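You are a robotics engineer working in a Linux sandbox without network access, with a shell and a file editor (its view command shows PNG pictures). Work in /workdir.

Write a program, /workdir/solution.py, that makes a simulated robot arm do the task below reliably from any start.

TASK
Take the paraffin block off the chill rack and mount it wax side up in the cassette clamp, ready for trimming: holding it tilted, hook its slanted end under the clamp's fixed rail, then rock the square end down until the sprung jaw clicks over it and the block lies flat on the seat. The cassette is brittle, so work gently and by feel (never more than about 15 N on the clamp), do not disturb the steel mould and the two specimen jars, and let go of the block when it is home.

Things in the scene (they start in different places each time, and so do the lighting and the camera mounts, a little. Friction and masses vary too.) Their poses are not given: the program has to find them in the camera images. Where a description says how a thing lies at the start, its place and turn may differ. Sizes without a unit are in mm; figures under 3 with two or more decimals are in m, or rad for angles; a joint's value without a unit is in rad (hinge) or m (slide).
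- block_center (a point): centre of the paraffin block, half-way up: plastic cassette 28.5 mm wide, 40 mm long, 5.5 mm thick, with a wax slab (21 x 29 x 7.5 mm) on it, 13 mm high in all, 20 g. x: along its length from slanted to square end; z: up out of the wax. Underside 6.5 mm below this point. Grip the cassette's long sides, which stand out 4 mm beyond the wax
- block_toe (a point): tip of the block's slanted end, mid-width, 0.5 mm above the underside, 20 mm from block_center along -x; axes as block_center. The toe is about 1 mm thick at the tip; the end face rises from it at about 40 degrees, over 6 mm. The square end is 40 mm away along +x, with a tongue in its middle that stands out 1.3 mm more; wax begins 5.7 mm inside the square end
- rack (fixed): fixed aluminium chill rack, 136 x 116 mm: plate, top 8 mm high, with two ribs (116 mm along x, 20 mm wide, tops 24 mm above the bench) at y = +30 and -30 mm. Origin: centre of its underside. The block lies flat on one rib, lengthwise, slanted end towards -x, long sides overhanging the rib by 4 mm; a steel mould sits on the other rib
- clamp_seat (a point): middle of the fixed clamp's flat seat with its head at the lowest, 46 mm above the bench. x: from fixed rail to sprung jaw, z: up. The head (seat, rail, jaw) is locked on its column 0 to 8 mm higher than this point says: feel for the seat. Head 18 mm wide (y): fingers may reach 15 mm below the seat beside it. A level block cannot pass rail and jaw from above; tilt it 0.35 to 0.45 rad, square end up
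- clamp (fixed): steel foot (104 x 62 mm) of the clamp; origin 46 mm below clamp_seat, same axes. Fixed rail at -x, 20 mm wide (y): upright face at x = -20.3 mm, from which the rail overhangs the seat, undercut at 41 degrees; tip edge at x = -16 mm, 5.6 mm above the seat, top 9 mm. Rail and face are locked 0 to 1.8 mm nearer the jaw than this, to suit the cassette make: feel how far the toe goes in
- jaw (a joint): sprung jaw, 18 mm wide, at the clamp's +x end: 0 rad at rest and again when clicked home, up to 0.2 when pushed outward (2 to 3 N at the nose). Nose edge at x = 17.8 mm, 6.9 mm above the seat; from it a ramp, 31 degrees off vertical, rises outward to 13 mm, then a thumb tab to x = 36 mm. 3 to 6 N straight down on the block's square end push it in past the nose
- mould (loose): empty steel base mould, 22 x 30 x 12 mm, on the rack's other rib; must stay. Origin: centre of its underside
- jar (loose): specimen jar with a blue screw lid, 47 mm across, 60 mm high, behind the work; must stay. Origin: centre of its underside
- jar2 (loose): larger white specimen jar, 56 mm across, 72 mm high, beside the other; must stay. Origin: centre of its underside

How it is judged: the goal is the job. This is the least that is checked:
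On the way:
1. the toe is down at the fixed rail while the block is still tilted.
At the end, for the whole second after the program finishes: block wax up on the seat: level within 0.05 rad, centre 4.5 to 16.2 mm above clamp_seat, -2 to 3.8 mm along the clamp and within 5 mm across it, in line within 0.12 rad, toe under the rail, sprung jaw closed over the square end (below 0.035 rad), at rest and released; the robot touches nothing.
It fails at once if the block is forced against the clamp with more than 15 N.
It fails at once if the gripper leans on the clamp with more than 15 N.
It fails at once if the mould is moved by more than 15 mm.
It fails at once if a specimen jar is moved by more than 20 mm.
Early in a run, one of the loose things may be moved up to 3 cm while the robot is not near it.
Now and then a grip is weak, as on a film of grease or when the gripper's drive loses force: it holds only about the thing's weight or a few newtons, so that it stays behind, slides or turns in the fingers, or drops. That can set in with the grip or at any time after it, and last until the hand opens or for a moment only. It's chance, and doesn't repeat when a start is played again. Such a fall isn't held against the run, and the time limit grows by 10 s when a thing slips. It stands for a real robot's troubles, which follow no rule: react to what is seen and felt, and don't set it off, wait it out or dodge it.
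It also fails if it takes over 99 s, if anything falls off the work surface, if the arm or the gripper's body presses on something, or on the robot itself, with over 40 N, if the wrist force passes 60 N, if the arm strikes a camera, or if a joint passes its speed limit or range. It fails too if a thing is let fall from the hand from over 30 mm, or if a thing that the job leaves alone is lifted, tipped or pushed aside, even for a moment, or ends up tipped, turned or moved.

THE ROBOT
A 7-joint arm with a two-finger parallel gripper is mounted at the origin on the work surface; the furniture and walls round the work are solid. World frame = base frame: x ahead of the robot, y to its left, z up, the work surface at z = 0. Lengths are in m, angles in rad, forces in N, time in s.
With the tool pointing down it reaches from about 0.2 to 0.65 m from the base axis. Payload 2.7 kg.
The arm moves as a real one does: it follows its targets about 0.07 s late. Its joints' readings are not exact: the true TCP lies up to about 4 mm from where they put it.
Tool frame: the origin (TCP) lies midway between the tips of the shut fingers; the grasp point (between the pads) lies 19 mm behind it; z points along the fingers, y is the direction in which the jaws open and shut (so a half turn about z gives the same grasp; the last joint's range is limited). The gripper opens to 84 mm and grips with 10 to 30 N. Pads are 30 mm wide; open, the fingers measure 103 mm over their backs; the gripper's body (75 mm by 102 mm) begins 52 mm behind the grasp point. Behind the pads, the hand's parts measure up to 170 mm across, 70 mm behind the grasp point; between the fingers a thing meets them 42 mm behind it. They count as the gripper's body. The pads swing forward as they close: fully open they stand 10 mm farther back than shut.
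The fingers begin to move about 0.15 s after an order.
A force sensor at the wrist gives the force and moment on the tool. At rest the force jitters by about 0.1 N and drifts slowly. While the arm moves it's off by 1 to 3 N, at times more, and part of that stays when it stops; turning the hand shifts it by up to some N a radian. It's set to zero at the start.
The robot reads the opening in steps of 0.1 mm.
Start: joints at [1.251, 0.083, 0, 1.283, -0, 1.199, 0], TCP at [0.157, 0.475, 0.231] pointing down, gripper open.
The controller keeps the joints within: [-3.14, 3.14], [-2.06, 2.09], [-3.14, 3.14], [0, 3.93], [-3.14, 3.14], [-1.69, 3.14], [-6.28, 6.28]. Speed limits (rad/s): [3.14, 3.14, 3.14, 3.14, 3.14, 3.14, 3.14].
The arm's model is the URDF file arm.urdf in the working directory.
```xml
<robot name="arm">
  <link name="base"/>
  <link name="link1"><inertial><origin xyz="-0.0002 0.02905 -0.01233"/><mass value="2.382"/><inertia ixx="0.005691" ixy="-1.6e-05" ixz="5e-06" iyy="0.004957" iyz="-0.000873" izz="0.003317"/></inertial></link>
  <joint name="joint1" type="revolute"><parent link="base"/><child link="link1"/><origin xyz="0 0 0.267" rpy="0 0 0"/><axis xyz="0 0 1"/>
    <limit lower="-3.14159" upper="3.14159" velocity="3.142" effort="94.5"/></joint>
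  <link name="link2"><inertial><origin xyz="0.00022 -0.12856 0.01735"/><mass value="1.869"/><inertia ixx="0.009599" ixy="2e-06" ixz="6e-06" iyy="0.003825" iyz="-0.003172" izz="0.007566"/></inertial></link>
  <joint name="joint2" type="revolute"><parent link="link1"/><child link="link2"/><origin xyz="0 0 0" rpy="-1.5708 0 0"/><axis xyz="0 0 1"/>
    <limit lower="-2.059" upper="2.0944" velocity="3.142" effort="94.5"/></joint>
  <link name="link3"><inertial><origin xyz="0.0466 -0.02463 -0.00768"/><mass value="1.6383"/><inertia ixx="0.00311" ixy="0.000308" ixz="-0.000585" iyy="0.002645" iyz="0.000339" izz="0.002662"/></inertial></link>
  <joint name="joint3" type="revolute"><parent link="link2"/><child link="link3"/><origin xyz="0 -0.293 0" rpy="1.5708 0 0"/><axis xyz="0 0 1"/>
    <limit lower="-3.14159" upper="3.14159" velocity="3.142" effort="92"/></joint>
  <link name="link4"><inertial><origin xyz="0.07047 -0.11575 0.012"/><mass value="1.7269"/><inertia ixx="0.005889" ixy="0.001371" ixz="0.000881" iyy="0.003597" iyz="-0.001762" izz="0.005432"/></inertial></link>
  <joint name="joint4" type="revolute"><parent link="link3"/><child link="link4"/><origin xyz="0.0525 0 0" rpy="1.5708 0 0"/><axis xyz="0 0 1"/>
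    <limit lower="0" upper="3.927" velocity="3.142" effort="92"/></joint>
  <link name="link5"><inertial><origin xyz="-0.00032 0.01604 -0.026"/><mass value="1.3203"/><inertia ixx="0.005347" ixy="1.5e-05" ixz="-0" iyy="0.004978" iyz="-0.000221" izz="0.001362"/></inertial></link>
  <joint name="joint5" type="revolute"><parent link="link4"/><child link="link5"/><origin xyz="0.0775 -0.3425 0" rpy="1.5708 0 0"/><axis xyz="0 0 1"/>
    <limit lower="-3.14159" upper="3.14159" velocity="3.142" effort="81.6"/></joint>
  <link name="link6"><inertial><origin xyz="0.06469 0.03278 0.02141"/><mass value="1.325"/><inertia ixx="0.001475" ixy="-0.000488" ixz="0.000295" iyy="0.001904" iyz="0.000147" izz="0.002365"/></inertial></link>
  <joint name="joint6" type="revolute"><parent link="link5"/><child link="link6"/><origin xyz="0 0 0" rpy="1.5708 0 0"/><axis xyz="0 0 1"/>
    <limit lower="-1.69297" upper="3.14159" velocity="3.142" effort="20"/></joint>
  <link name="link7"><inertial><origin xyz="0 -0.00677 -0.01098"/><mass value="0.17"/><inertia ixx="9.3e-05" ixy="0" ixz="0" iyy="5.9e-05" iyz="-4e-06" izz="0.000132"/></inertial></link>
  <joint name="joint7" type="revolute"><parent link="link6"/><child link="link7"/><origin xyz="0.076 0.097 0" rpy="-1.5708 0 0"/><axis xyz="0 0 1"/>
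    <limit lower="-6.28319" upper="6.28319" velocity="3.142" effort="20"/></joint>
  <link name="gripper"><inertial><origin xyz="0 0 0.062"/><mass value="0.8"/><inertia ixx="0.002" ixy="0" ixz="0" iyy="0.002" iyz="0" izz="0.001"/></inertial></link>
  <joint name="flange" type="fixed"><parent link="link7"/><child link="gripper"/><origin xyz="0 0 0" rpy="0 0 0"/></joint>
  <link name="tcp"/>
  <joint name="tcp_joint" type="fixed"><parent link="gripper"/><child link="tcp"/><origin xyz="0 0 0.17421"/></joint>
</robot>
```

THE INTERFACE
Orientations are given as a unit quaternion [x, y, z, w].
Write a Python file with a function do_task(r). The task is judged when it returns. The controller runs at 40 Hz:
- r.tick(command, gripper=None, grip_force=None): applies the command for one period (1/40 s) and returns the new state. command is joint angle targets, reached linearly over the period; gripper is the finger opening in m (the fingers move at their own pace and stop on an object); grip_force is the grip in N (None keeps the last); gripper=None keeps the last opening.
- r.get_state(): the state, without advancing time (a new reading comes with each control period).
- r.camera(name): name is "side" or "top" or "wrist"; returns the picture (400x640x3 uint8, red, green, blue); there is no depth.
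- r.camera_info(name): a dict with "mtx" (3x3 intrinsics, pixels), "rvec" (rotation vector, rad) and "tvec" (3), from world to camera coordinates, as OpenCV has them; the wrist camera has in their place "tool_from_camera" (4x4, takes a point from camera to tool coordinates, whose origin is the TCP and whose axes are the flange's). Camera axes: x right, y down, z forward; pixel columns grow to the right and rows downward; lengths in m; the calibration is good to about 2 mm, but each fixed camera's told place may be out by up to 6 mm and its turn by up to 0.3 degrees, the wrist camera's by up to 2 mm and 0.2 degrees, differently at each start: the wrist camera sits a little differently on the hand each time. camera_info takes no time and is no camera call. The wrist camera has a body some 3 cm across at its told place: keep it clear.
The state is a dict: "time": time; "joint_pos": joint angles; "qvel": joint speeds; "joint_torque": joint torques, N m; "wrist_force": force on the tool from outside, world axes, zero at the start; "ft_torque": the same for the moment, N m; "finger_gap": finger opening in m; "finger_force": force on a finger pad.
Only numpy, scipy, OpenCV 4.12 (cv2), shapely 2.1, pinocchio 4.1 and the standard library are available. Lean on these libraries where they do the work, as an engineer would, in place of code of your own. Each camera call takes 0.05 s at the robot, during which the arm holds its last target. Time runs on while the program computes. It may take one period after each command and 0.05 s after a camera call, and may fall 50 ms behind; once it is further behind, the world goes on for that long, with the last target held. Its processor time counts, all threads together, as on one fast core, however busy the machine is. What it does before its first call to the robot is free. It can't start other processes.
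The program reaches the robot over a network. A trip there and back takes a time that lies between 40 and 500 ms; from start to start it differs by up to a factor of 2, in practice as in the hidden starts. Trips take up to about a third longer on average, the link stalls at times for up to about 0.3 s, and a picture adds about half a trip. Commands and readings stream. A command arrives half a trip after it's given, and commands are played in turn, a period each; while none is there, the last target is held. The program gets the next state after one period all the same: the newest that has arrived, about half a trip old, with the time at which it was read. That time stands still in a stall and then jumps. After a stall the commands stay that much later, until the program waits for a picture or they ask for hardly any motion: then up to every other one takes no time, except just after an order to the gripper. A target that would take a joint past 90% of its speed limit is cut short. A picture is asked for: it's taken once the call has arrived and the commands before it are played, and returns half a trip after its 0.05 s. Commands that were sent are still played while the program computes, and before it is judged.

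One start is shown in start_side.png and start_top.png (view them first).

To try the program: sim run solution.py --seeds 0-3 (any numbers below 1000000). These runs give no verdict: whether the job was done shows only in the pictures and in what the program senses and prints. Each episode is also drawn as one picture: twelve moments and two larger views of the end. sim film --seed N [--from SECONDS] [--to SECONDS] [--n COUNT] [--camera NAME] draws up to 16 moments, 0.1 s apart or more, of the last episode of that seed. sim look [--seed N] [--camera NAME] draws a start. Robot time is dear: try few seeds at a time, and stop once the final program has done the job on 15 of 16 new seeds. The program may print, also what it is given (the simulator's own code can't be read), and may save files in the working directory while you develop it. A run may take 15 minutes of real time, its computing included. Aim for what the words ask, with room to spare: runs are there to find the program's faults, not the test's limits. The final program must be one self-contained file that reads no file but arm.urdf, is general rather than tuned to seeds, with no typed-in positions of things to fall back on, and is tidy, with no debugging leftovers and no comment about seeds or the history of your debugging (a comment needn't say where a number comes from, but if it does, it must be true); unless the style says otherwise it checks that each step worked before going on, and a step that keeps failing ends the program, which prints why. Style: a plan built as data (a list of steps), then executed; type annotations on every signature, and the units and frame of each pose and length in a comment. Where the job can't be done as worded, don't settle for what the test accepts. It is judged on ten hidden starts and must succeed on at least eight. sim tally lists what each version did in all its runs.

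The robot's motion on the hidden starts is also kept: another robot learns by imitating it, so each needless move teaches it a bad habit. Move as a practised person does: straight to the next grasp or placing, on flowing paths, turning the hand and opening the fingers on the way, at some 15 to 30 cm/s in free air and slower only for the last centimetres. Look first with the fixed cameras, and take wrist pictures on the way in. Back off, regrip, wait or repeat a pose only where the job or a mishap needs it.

View /workdir/start_side.png

View /workdir/start_top.png

```bash
cd /workdir; ls -la; cat arm.urdf | head -5; sim --help; sim run --help; sim look --help; sim film --help; nproc; python3 -V
```

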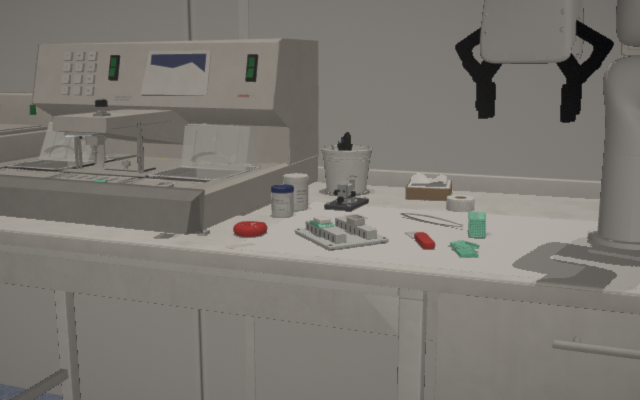

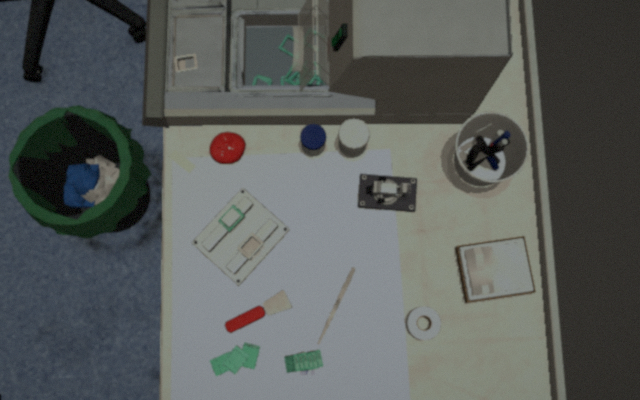

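```text
total 628
drwxr-xr-x  3 agent agent   4096 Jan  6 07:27 .
drwxr-xr-x 23 root  root    4096 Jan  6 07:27 ..
-rw-r--r--  1 agent agent   3502 Jan  1  1970 arm.urdf
drwxr-xr-x  2 agent agent   4096 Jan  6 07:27 pics
-rw-r--r--  1 agent agent 246517 Jan  1  1970 start_side.png
-rw-r--r--  1 agent agent 374449 Jan  1  1970 start_top.png
<robot name="arm">
  <link name="base"/>
  <link name="link1"><inertial><origin xyz="-0.0002 0.02905 -0.01233"/><mass value="2.382"/><inertia ixx="0.005691" ixy="-1.6e-05" ixz="5e-06" iyy="0.004957" iyz="-0.000873" izz="0.003317"/></inertial></link>
  <joint name="joint1" type="revolute"><parent link="base"/><child link="link1"/><origin xyz="0 0 0.267" rpy="0 0 0"/><axis xyz="0 0 1"/>
    <limit lower="-3.14159" upper="3.14159" velocity="3.142" effort="94.5"/></joint>
usage: sim [-h] {run,look,film,tally} ...

positional arguments:
  {run,look,film,tally}

options:
  -h, --help            show this help message and exit
usage: sim run [-h] [--seeds SEEDS] [--film] program

positional arguments:
  program

options:
  -h, --help     show this help message and exit
  --seeds SEEDS
  --film
usage: sim look [-h] [--seed SEED] [--camera CAMERA]

options:
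  -h, --help       show this help message and exit
  --seed SEED
  --camera CAMERA
usage: sim film [-h] [--seed SEED] [--from START] [--to STOP] [--n N]
                [--camera CAMERA]

options:
  -h, --help       show this help message and exit
  --seed SEED
  --from START
  --to STOP
  --n N
  --camera CAMERA
4
Python 3.13.15
```

```bash
cd /workdir; ls pics; for s in 0 1 2 3 4 5; do sim look --seed $s --camera top; done; sim look --seed 0 --camera wrist; sim look --seed 0; ls pics; sim tally
```

```text
picture: /workdir/pics/look_1.png
picture: /workdir/pics/look_2.png
picture: /workdir/pics/look_3.png
picture: /workdir/pics/look_4.png
picture: /workdir/pics/look_5.png
picture: /workdir/pics/look_6.png
picture: /workdir/pics/look_7.png
picture: /workdir/pics/look_8.png
look_1.png
look_2.png
look_3.png
look_4.png
look_5.png
look_6.png
look_7.png
look_8.png
no runs yet
```

```bash
cd /workdir; python3 -c "
import cv2,numpy as np
ims=[cv2.imread(f'pics/look_{i}.png') for i in range(1,9)]
print([i.shape for i in ims])
cv2.imwrite('m.png',np.vstack([np.hstack(ims[i:i+2]) for i in (0,2,4)]))
"
```

View /workdir/m.png

View /workdir/pics/look_7.png

View /workdir/pics/look_8.png

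```text
[(400, 640, 3), (400, 640, 3), (400, 640, 3), (400, 640, 3), (400, 640, 3), (400, 640, 3), (400, 640, 3), (400, 640, 3)]
```

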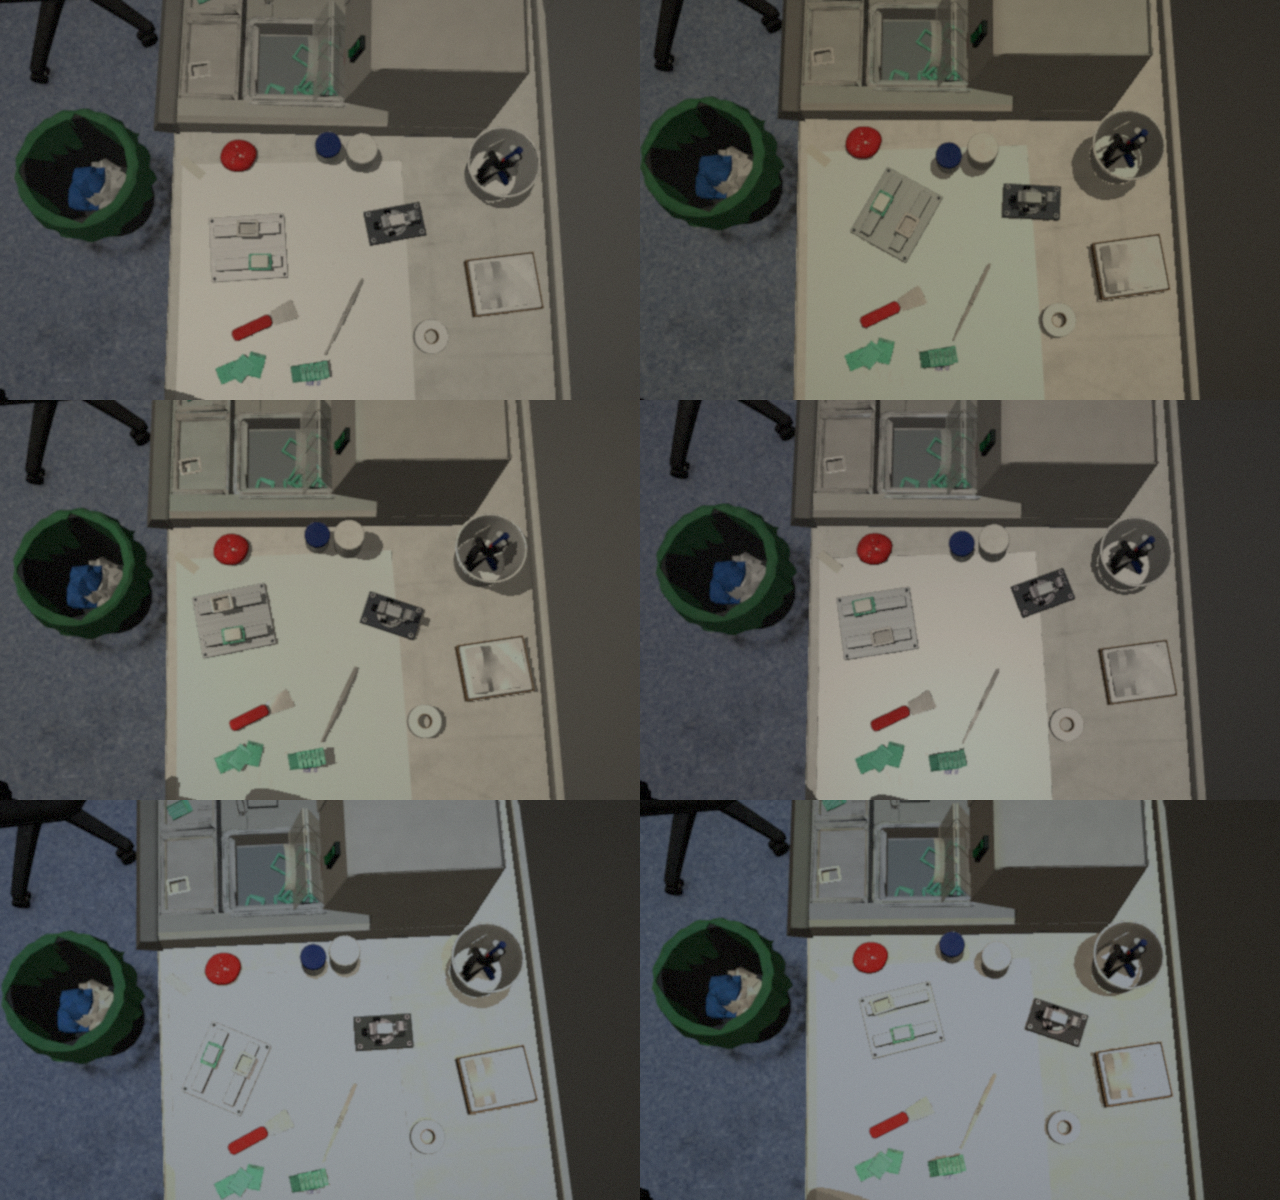

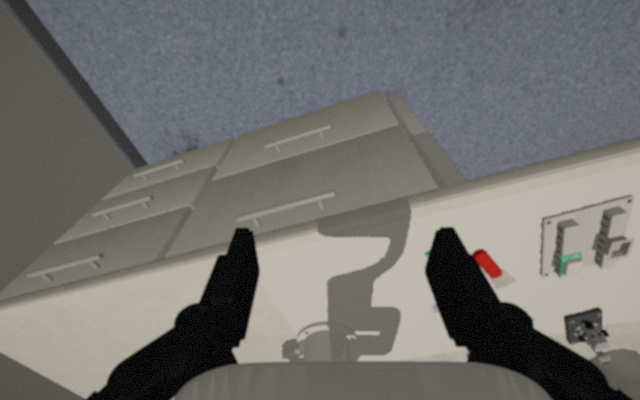

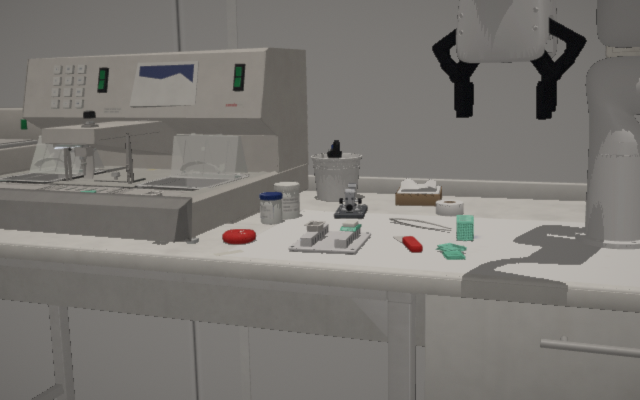

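```bash
cd /workdir; mkdir -p d; cat > p0.py <<'E'
import numpy as np, cv2, pickle, time, os
def do_task(r):
    np.set_printoptions(precision=4,suppress=True)
    D={}
    print(r.get_state())
    for n in ("top","side","wrist"):
        D[n]=(r.camera(n),r.camera_info(n)); print(n,D[n][1], r.get_state()['time'])
    pickle.dump(D,open(f'/workdir/d/p0_{time.time():.2f}.pkl','wb'))
    q=r.get_state()['joint_pos']
    for i in range(20):
        s=r.tick(q); print(round(s['time'],3),end=' ')
E
sim run p0.py --seeds 0-1; ls d pics
```

```text
seed 0: ran (2.83 s)
  peaks (forces smoothed over 0.04 s; joint_speed as a share of its limit): {'wrist_N': 0.02, 'joint_speed': 0.0}
  printed:
    {'time': 0.0, 'joint_pos': array([ 1.251 ,  0.0834,  0.    ,  1.2828, -0.    ,  1.1994,  0.    ]), 'qvel': array([-0.0007, -0.0003, -0.0005, -0.0001,  0.0006,  0.0005, -0.    ]), 'joint_torque': array([ -0.0417, -21.1678,  -0.0287,  15.8179,   0.0748,  -1.5543,
             0.0402]), 'wrist_force': array([0., 0., 0.]), 'ft_torque': array([-0.0021, -0.0013, -0.0031]), 'finger_force': 0.0, 'finger_gap': 0.084024}
    top {'mtx': array([[754.5246,   0.    , 313.8336],
           [  0.    , 754.5246, 197.7907],
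           [  0.    ,   0.    ,   1.    ]]), 'rvec': array([ 2.1103, -2.1198,  0.2172]), 'tvec': array([0.0343, 0.5506, 1.262 ])} 0.2167
    side {'mtx': array([[676.907 ,   0.    , 323.5414],
           [  0.    , 676.907 , 191.4502],
           [  0.    ,   0.    ,   1.    ]]), 'rvec': array([ 0.3579, -2.2132,  1.8647]), 'tvec': array([0.5046, 0.0774, 1.178 ])} 0.5417
    wrist {'mtx': array([[290.6425,   0.    , 322.051 ],
           [  0.    , 290.6425, 198.0757],
           [  0.    ,   0.    ,   1.    ]]), 'tool_from_camera': array([[-0.0001, -0.8253, -0.5647,  0.0998],
           [ 1.    , -0.0002,  0.0001, -0.01  ],
           [-0.0002, -0.5647,  0.8253, -0.1141],
           [ 0.    ,  0.    ,  0.    ,  1.    ]])} 0.8417
    0.858 0.883 0.917 0.942 0.958 0.983 1.025 1.042 1.058 1.083 1.108 1.133 1.167 1.192 1.225 1.258 1.283 1.292 1.308 1.333 
seed 1: ran (2.93 s)
  peaks (forces smoothed over 0.04 s; joint_speed as a share of its limit): {'wrist_N': 0.02, 'joint_speed': 0.0}
  printed:
    {'time': 0.0, 'joint_pos': array([ 1.251 ,  0.0834,  0.    ,  1.2828,  0.    ,  1.1994, -0.    ]), 'qvel': array([-0.0006, -0.0001,  0.0009,  0.0005,  0.0007,  0.    ,  0.0002]), 'joint_torque': array([ -0.0358, -21.1241,  -0.0077,  15.8699,   0.1138,  -1.5375,
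             0.0395]), 'wrist_force': array([0., 0., 0.]), 'ft_torque': array([ 0.003 , -0.007 ,  0.0021]), 'finger_force': 0.0, 'finger_gap': 0.084024}
    top {'mtx': array([[754.5246,   0.    , 313.8336],
           [  0.    , 754.5246, 197.7907],
           [  0.    ,   0.    ,   1.    ]]), 'rvec': array([ 2.1101, -2.15  ,  0.1963]), 'tvec': array([0.0246, 0.5183, 1.2708])} 0.2333
    side {'mtx': array([[676.907 ,   0.    , 323.5414],
           [  0.    , 676.907 , 191.4502],
           [  0.    ,   0.    ,   1.    ]]), 'rvec': array([ 0.3499, -2.2488,  1.8538]), 'tvec': array([0.5005, 0.0752, 1.1924])} 0.5667
    wrist {'mtx': array([[290.6425,   0.    , 322.051 ],
           [  0.    , 290.6425, 198.0757],
           [  0.    ,   0.    ,   1.    ]]), 'tool_from_camera': array([[-0.0001, -0.8253, -0.5647,  0.0998],
           [ 1.    , -0.0002,  0.0001, -0.01  ],
           [-0.0002, -0.5647,  0.8253, -0.1141],
           [ 0.    ,  0.    ,  0.    ,  1.    ]])} 0.925
    0.942 0.967 1.0 1.025 1.042 1.067 1.1 1.125 1.142 1.158 1.183 1.217 1.242 1.25 1.275 1.325 1.35 1.375 1.4 1.408 
seed 0 drawn, picture: /workdir/pics/film_2_0.png
seed 1 drawn, picture: /workdir/pics/film_2_1.png
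2 run
d:
p0_1799220770.79.pkl
p0_1799220770.88.pkl

pics:
film_2_0.png
film_2_1.png
look_1.png
look_2.png
look_3.png
look_4.png
look_5.png
look_6.png
look_7.png
look_8.png
```

```bash
cd /workdir; cat > v0.py <<'E'
import numpy as np, cv2, pickle, glob
out=[]
for f in sorted(glob.glob('d/p0*')):
    D=pickle.load(open(f,'rb')); im,ci=D['top']
    R=cv2.Rodrigues(ci['rvec'])[0]; print(-R.T@ci['tvec'])
    s=0.0005
    # rows: x from .65 down to .2 ; cols: y from .3 to -.3
    A=np.array([[0,-s,.65],[-s,0,.3],[0,0,0.025],[0,0,1]])
    H=ci['mtx']@np.c_[R,ci['tvec']]@A
    o=cv2.warpPerspective(im,H,(1200,700),flags=cv2.INTER_CUBIC|cv2.WARP_INVERSE_MAP)
    out.append(o[:,:,::-1])
cv2.imwrite('m.png',np.vstack(out))
E
python3 v0.py
```

View /workdir/m.png

View /workdir/pics/film_2_0.png

```text
[0.28475669 0.03431435 1.34706965]
[0.28453292 0.02362375 1.34258589]
```

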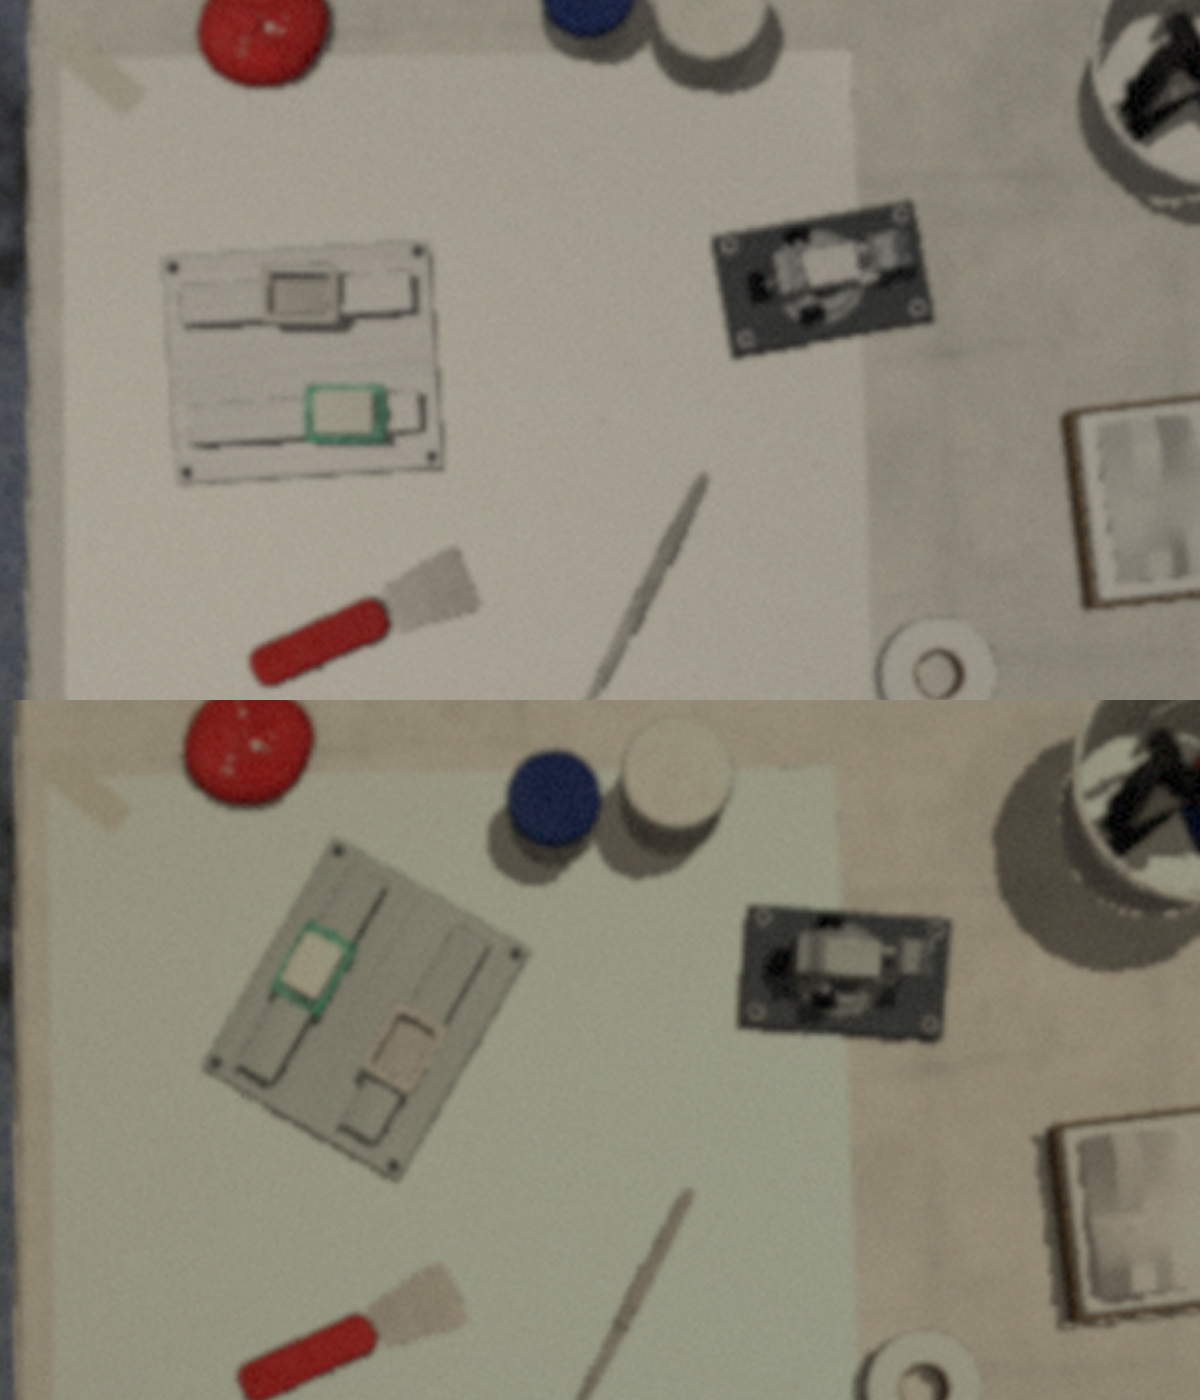

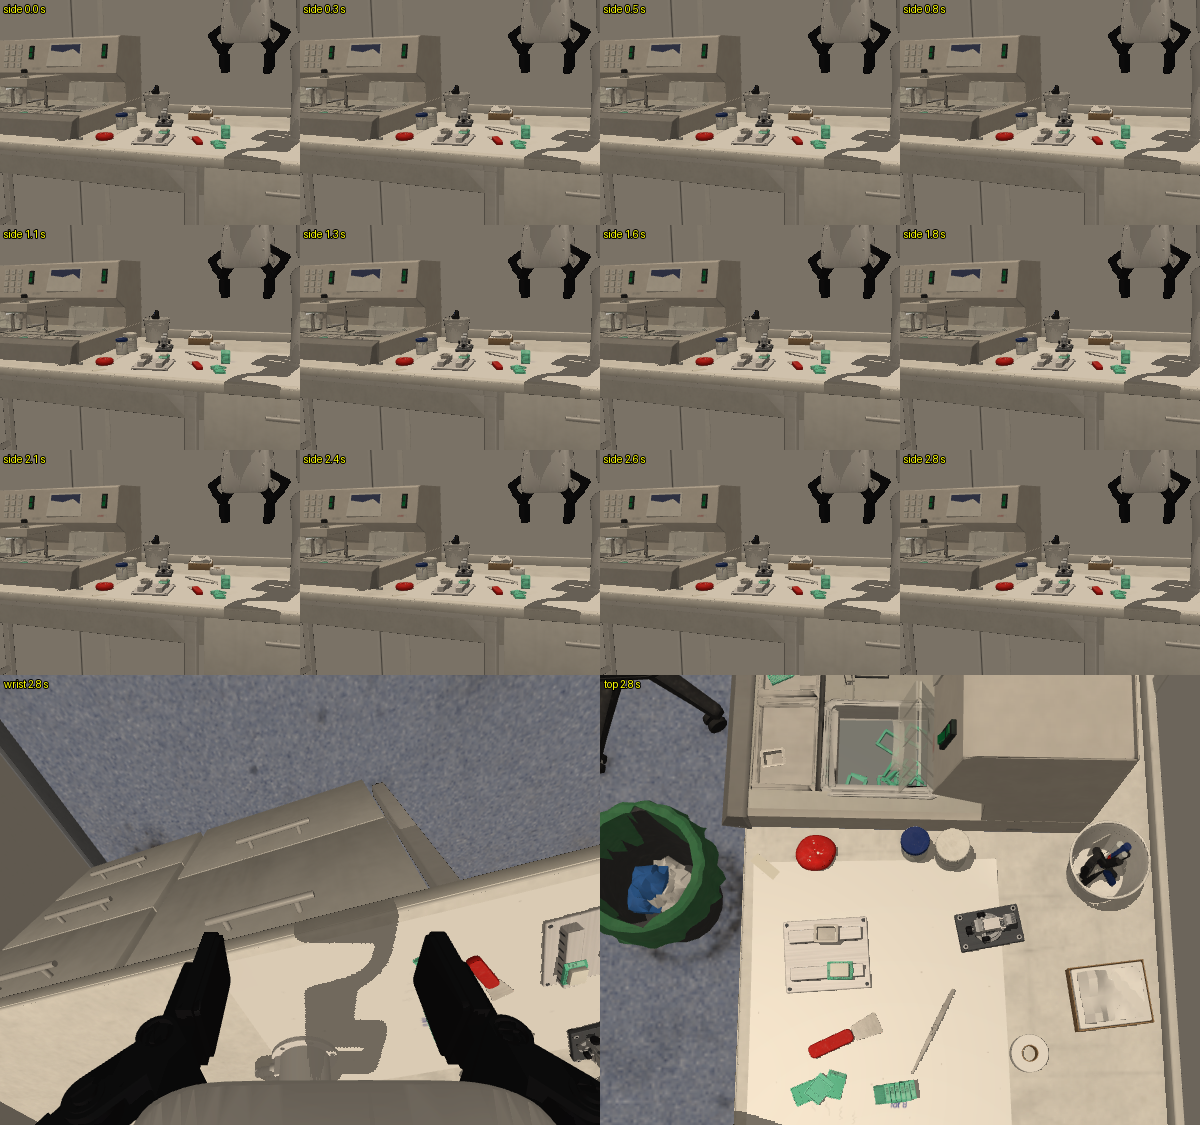

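```bash
cd /workdir; cat > p1.py <<'E'
import numpy as np, cv2, pickle, time, os
import pinocchio as pin
from scipy.spatial.transform import Rotation as Rot
M=pin.buildModelFromUrdf('arm.urdf'); Dd=M.createData(); F=M.getFrameId('tcp')
def fk(q):
    pin.framesForwardKinematics(M,Dd,np.asarray(q)); return Dd.oMf[F].homogeneous.copy()
def ik(T,q):
    q=q.copy()
    for i in range(50):
        C=fk(q); e=np.r_[T[:3,3]-C[:3,3],pin.log3(T[:3,:3]@C[:3,:3].T)]
        if np.abs(e).max()<1e-6: break
        J=pin.computeFrameJacobian(M,Dd,q,F,pin.LOCAL_WORLD_ALIGNED); J[:,2]=0
        q+=J.T@np.linalg.solve(J@J.T+1e-6*np.eye(6),e)
    return q
def pose(p,yaw,tilt=0):
    T=np.eye(4); T[:3,:3]=Rot.from_euler('ZY',[yaw,-tilt]).as_matrix()@np.diag([-1,1,-1]); T[:3,3]=p; return T
def rect(im,ci,z,s=0.001):
    R=cv2.Rodrigues(ci['rvec'])[0]
    A=np.array([[s,0,.2],[0,s,-.3],[0,0,z],[0,0,1]])
    H=ci['mtx']@np.c_[R,ci['tvec']]@A
    return cv2.warpPerspective(im,H,(450,600),flags=cv2.INTER_LINEAR|cv2.WARP_INVERSE_MAP).astype(np.float32)
def find(im,ci):
    o=rect(im,ci,0.029); g=(o[...,1]-o[...,0])/(o[...,1]+o[...,0]+20)
    best=(-1,)
    for a in range(0,180,6):
        u,v=np.meshgrid(np.arange(-30,31),np.arange(-30,31)); c,s=np.cos(np.radians(a)),np.sin(np.radians(a))
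        x,y=abs(c*u+s*v),abs(-s*u+c*v)
        t=(((x<20)&(y<14.25))&~((x<14.5)&(y<10.5))).astype(np.float32); t=cv2.GaussianBlur(t,(0,0),1.5)
        m=cv2.matchTemplate(g,t,cv2.TM_CCOEFF_NORMED); _,v,_,l=cv2.minMaxLoc(m)
        if v>best[0]: best=(v,.2+(l[0]+30)/1e3,-.3+(l[1]+30)/1e3,np.radians(a-180))
    o=rect(im,ci,0.006).mean(2); g=np.clip(o/np.median(o),0.4,0.6); b2=(-1,)
    for a in range(0,180,4):
        u,v=np.meshgrid(np.arange(-66,67),np.arange(-66,67)); c,s=np.cos(np.radians(a)),np.sin(np.radians(a))
        x,y=abs(c*u+s*v),abs(-s*u+c*v)
        t=-(((x<52)&(y<31))&~((x<35)&(y<15))).astype(np.float32)
        m=cv2.matchTemplate(g,t,cv2.TM_CCOEFF); _,v,_,l=cv2.minMaxLoc(m)
        if v>b2[0]: b2=(v,.2+(l[0]+66)/1e3,-.3+(l[1]+66)/1e3,np.radians(a-180))
    return best,b2
def do_task(r):
    np.set_printoptions(precision=4,suppress=True)
    D={'w':[],'log':[]}
    for n in ("top","side"): D[n]=(r.camera(n),r.camera_info(n))
    b,c=find(*D['top']); print(b,c); D['b']=b; D['c']=c
    q=np.array(r.get_state()['joint_pos'])
    def go(T,dur,g=None):
        nonlocal q
        q1=ik(T,q); n=int(dur*40)
        for i in range(n):
            s=(i+1)/n; s=s**3*(10-15*s+6*s*s); qq=q+(q1-q)*s; D['log'].append((qq,r.tick(qq,g)))
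        q=q1
        for i in range(12): D['log'].append((q,r.tick(q)))
    def snap(tag):
        im=r.camera('wrist'); D['w'].append((tag,im,r.camera_info('wrist'),fk(r.get_state()['joint_pos']))); print(tag,q,r.get_state()['wrist_force'])
    go(pose([b[1],b[2],.11],b[3]),2.5,0.05); snap('b110')
    go(pose([b[1],b[2],.06],b[3]),1); snap('b60')
    go(pose([b[1],b[2],.12],b[3]),1)
    go(pose([c[1],c[2],.13],c[3]),2); snap('c130')
    go(pose([c[1],c[2],.085],c[3]),1); snap('c85')
    go(pose([c[1],c[2],.085],c[3],.42),1.2); snap('c85t')
    go(pose([c[1],c[2],.1],c[3]),1.2)
    go(pose([c[1],c[2],.085],c[3]+1.57,.3),2.2,.084); snap('cside')
    pickle.dump(D,open(f'/workdir/d/p1_{time.time():.2f}.pkl','wb'))
E
python3 -c "
from p1 import *
import glob
for f in sorted(glob.glob('d/p0*')): print(find(*pickle.load(open(f,'rb'))['top']))
"
```

```text
((0.9151284694671631, 0.443, 0.127, np.float64(-1.5707963267948966)), (472.8857727050781, 0.514, -0.11399999999999999, np.float64(-1.3962634015954636)))
((0.9078350067138672, 0.516, 0.14300000000000002, np.float64(-0.5235987755982988)), (434.5282897949219, 0.517, -0.124, np.float64(-1.6755160819145565)))
```

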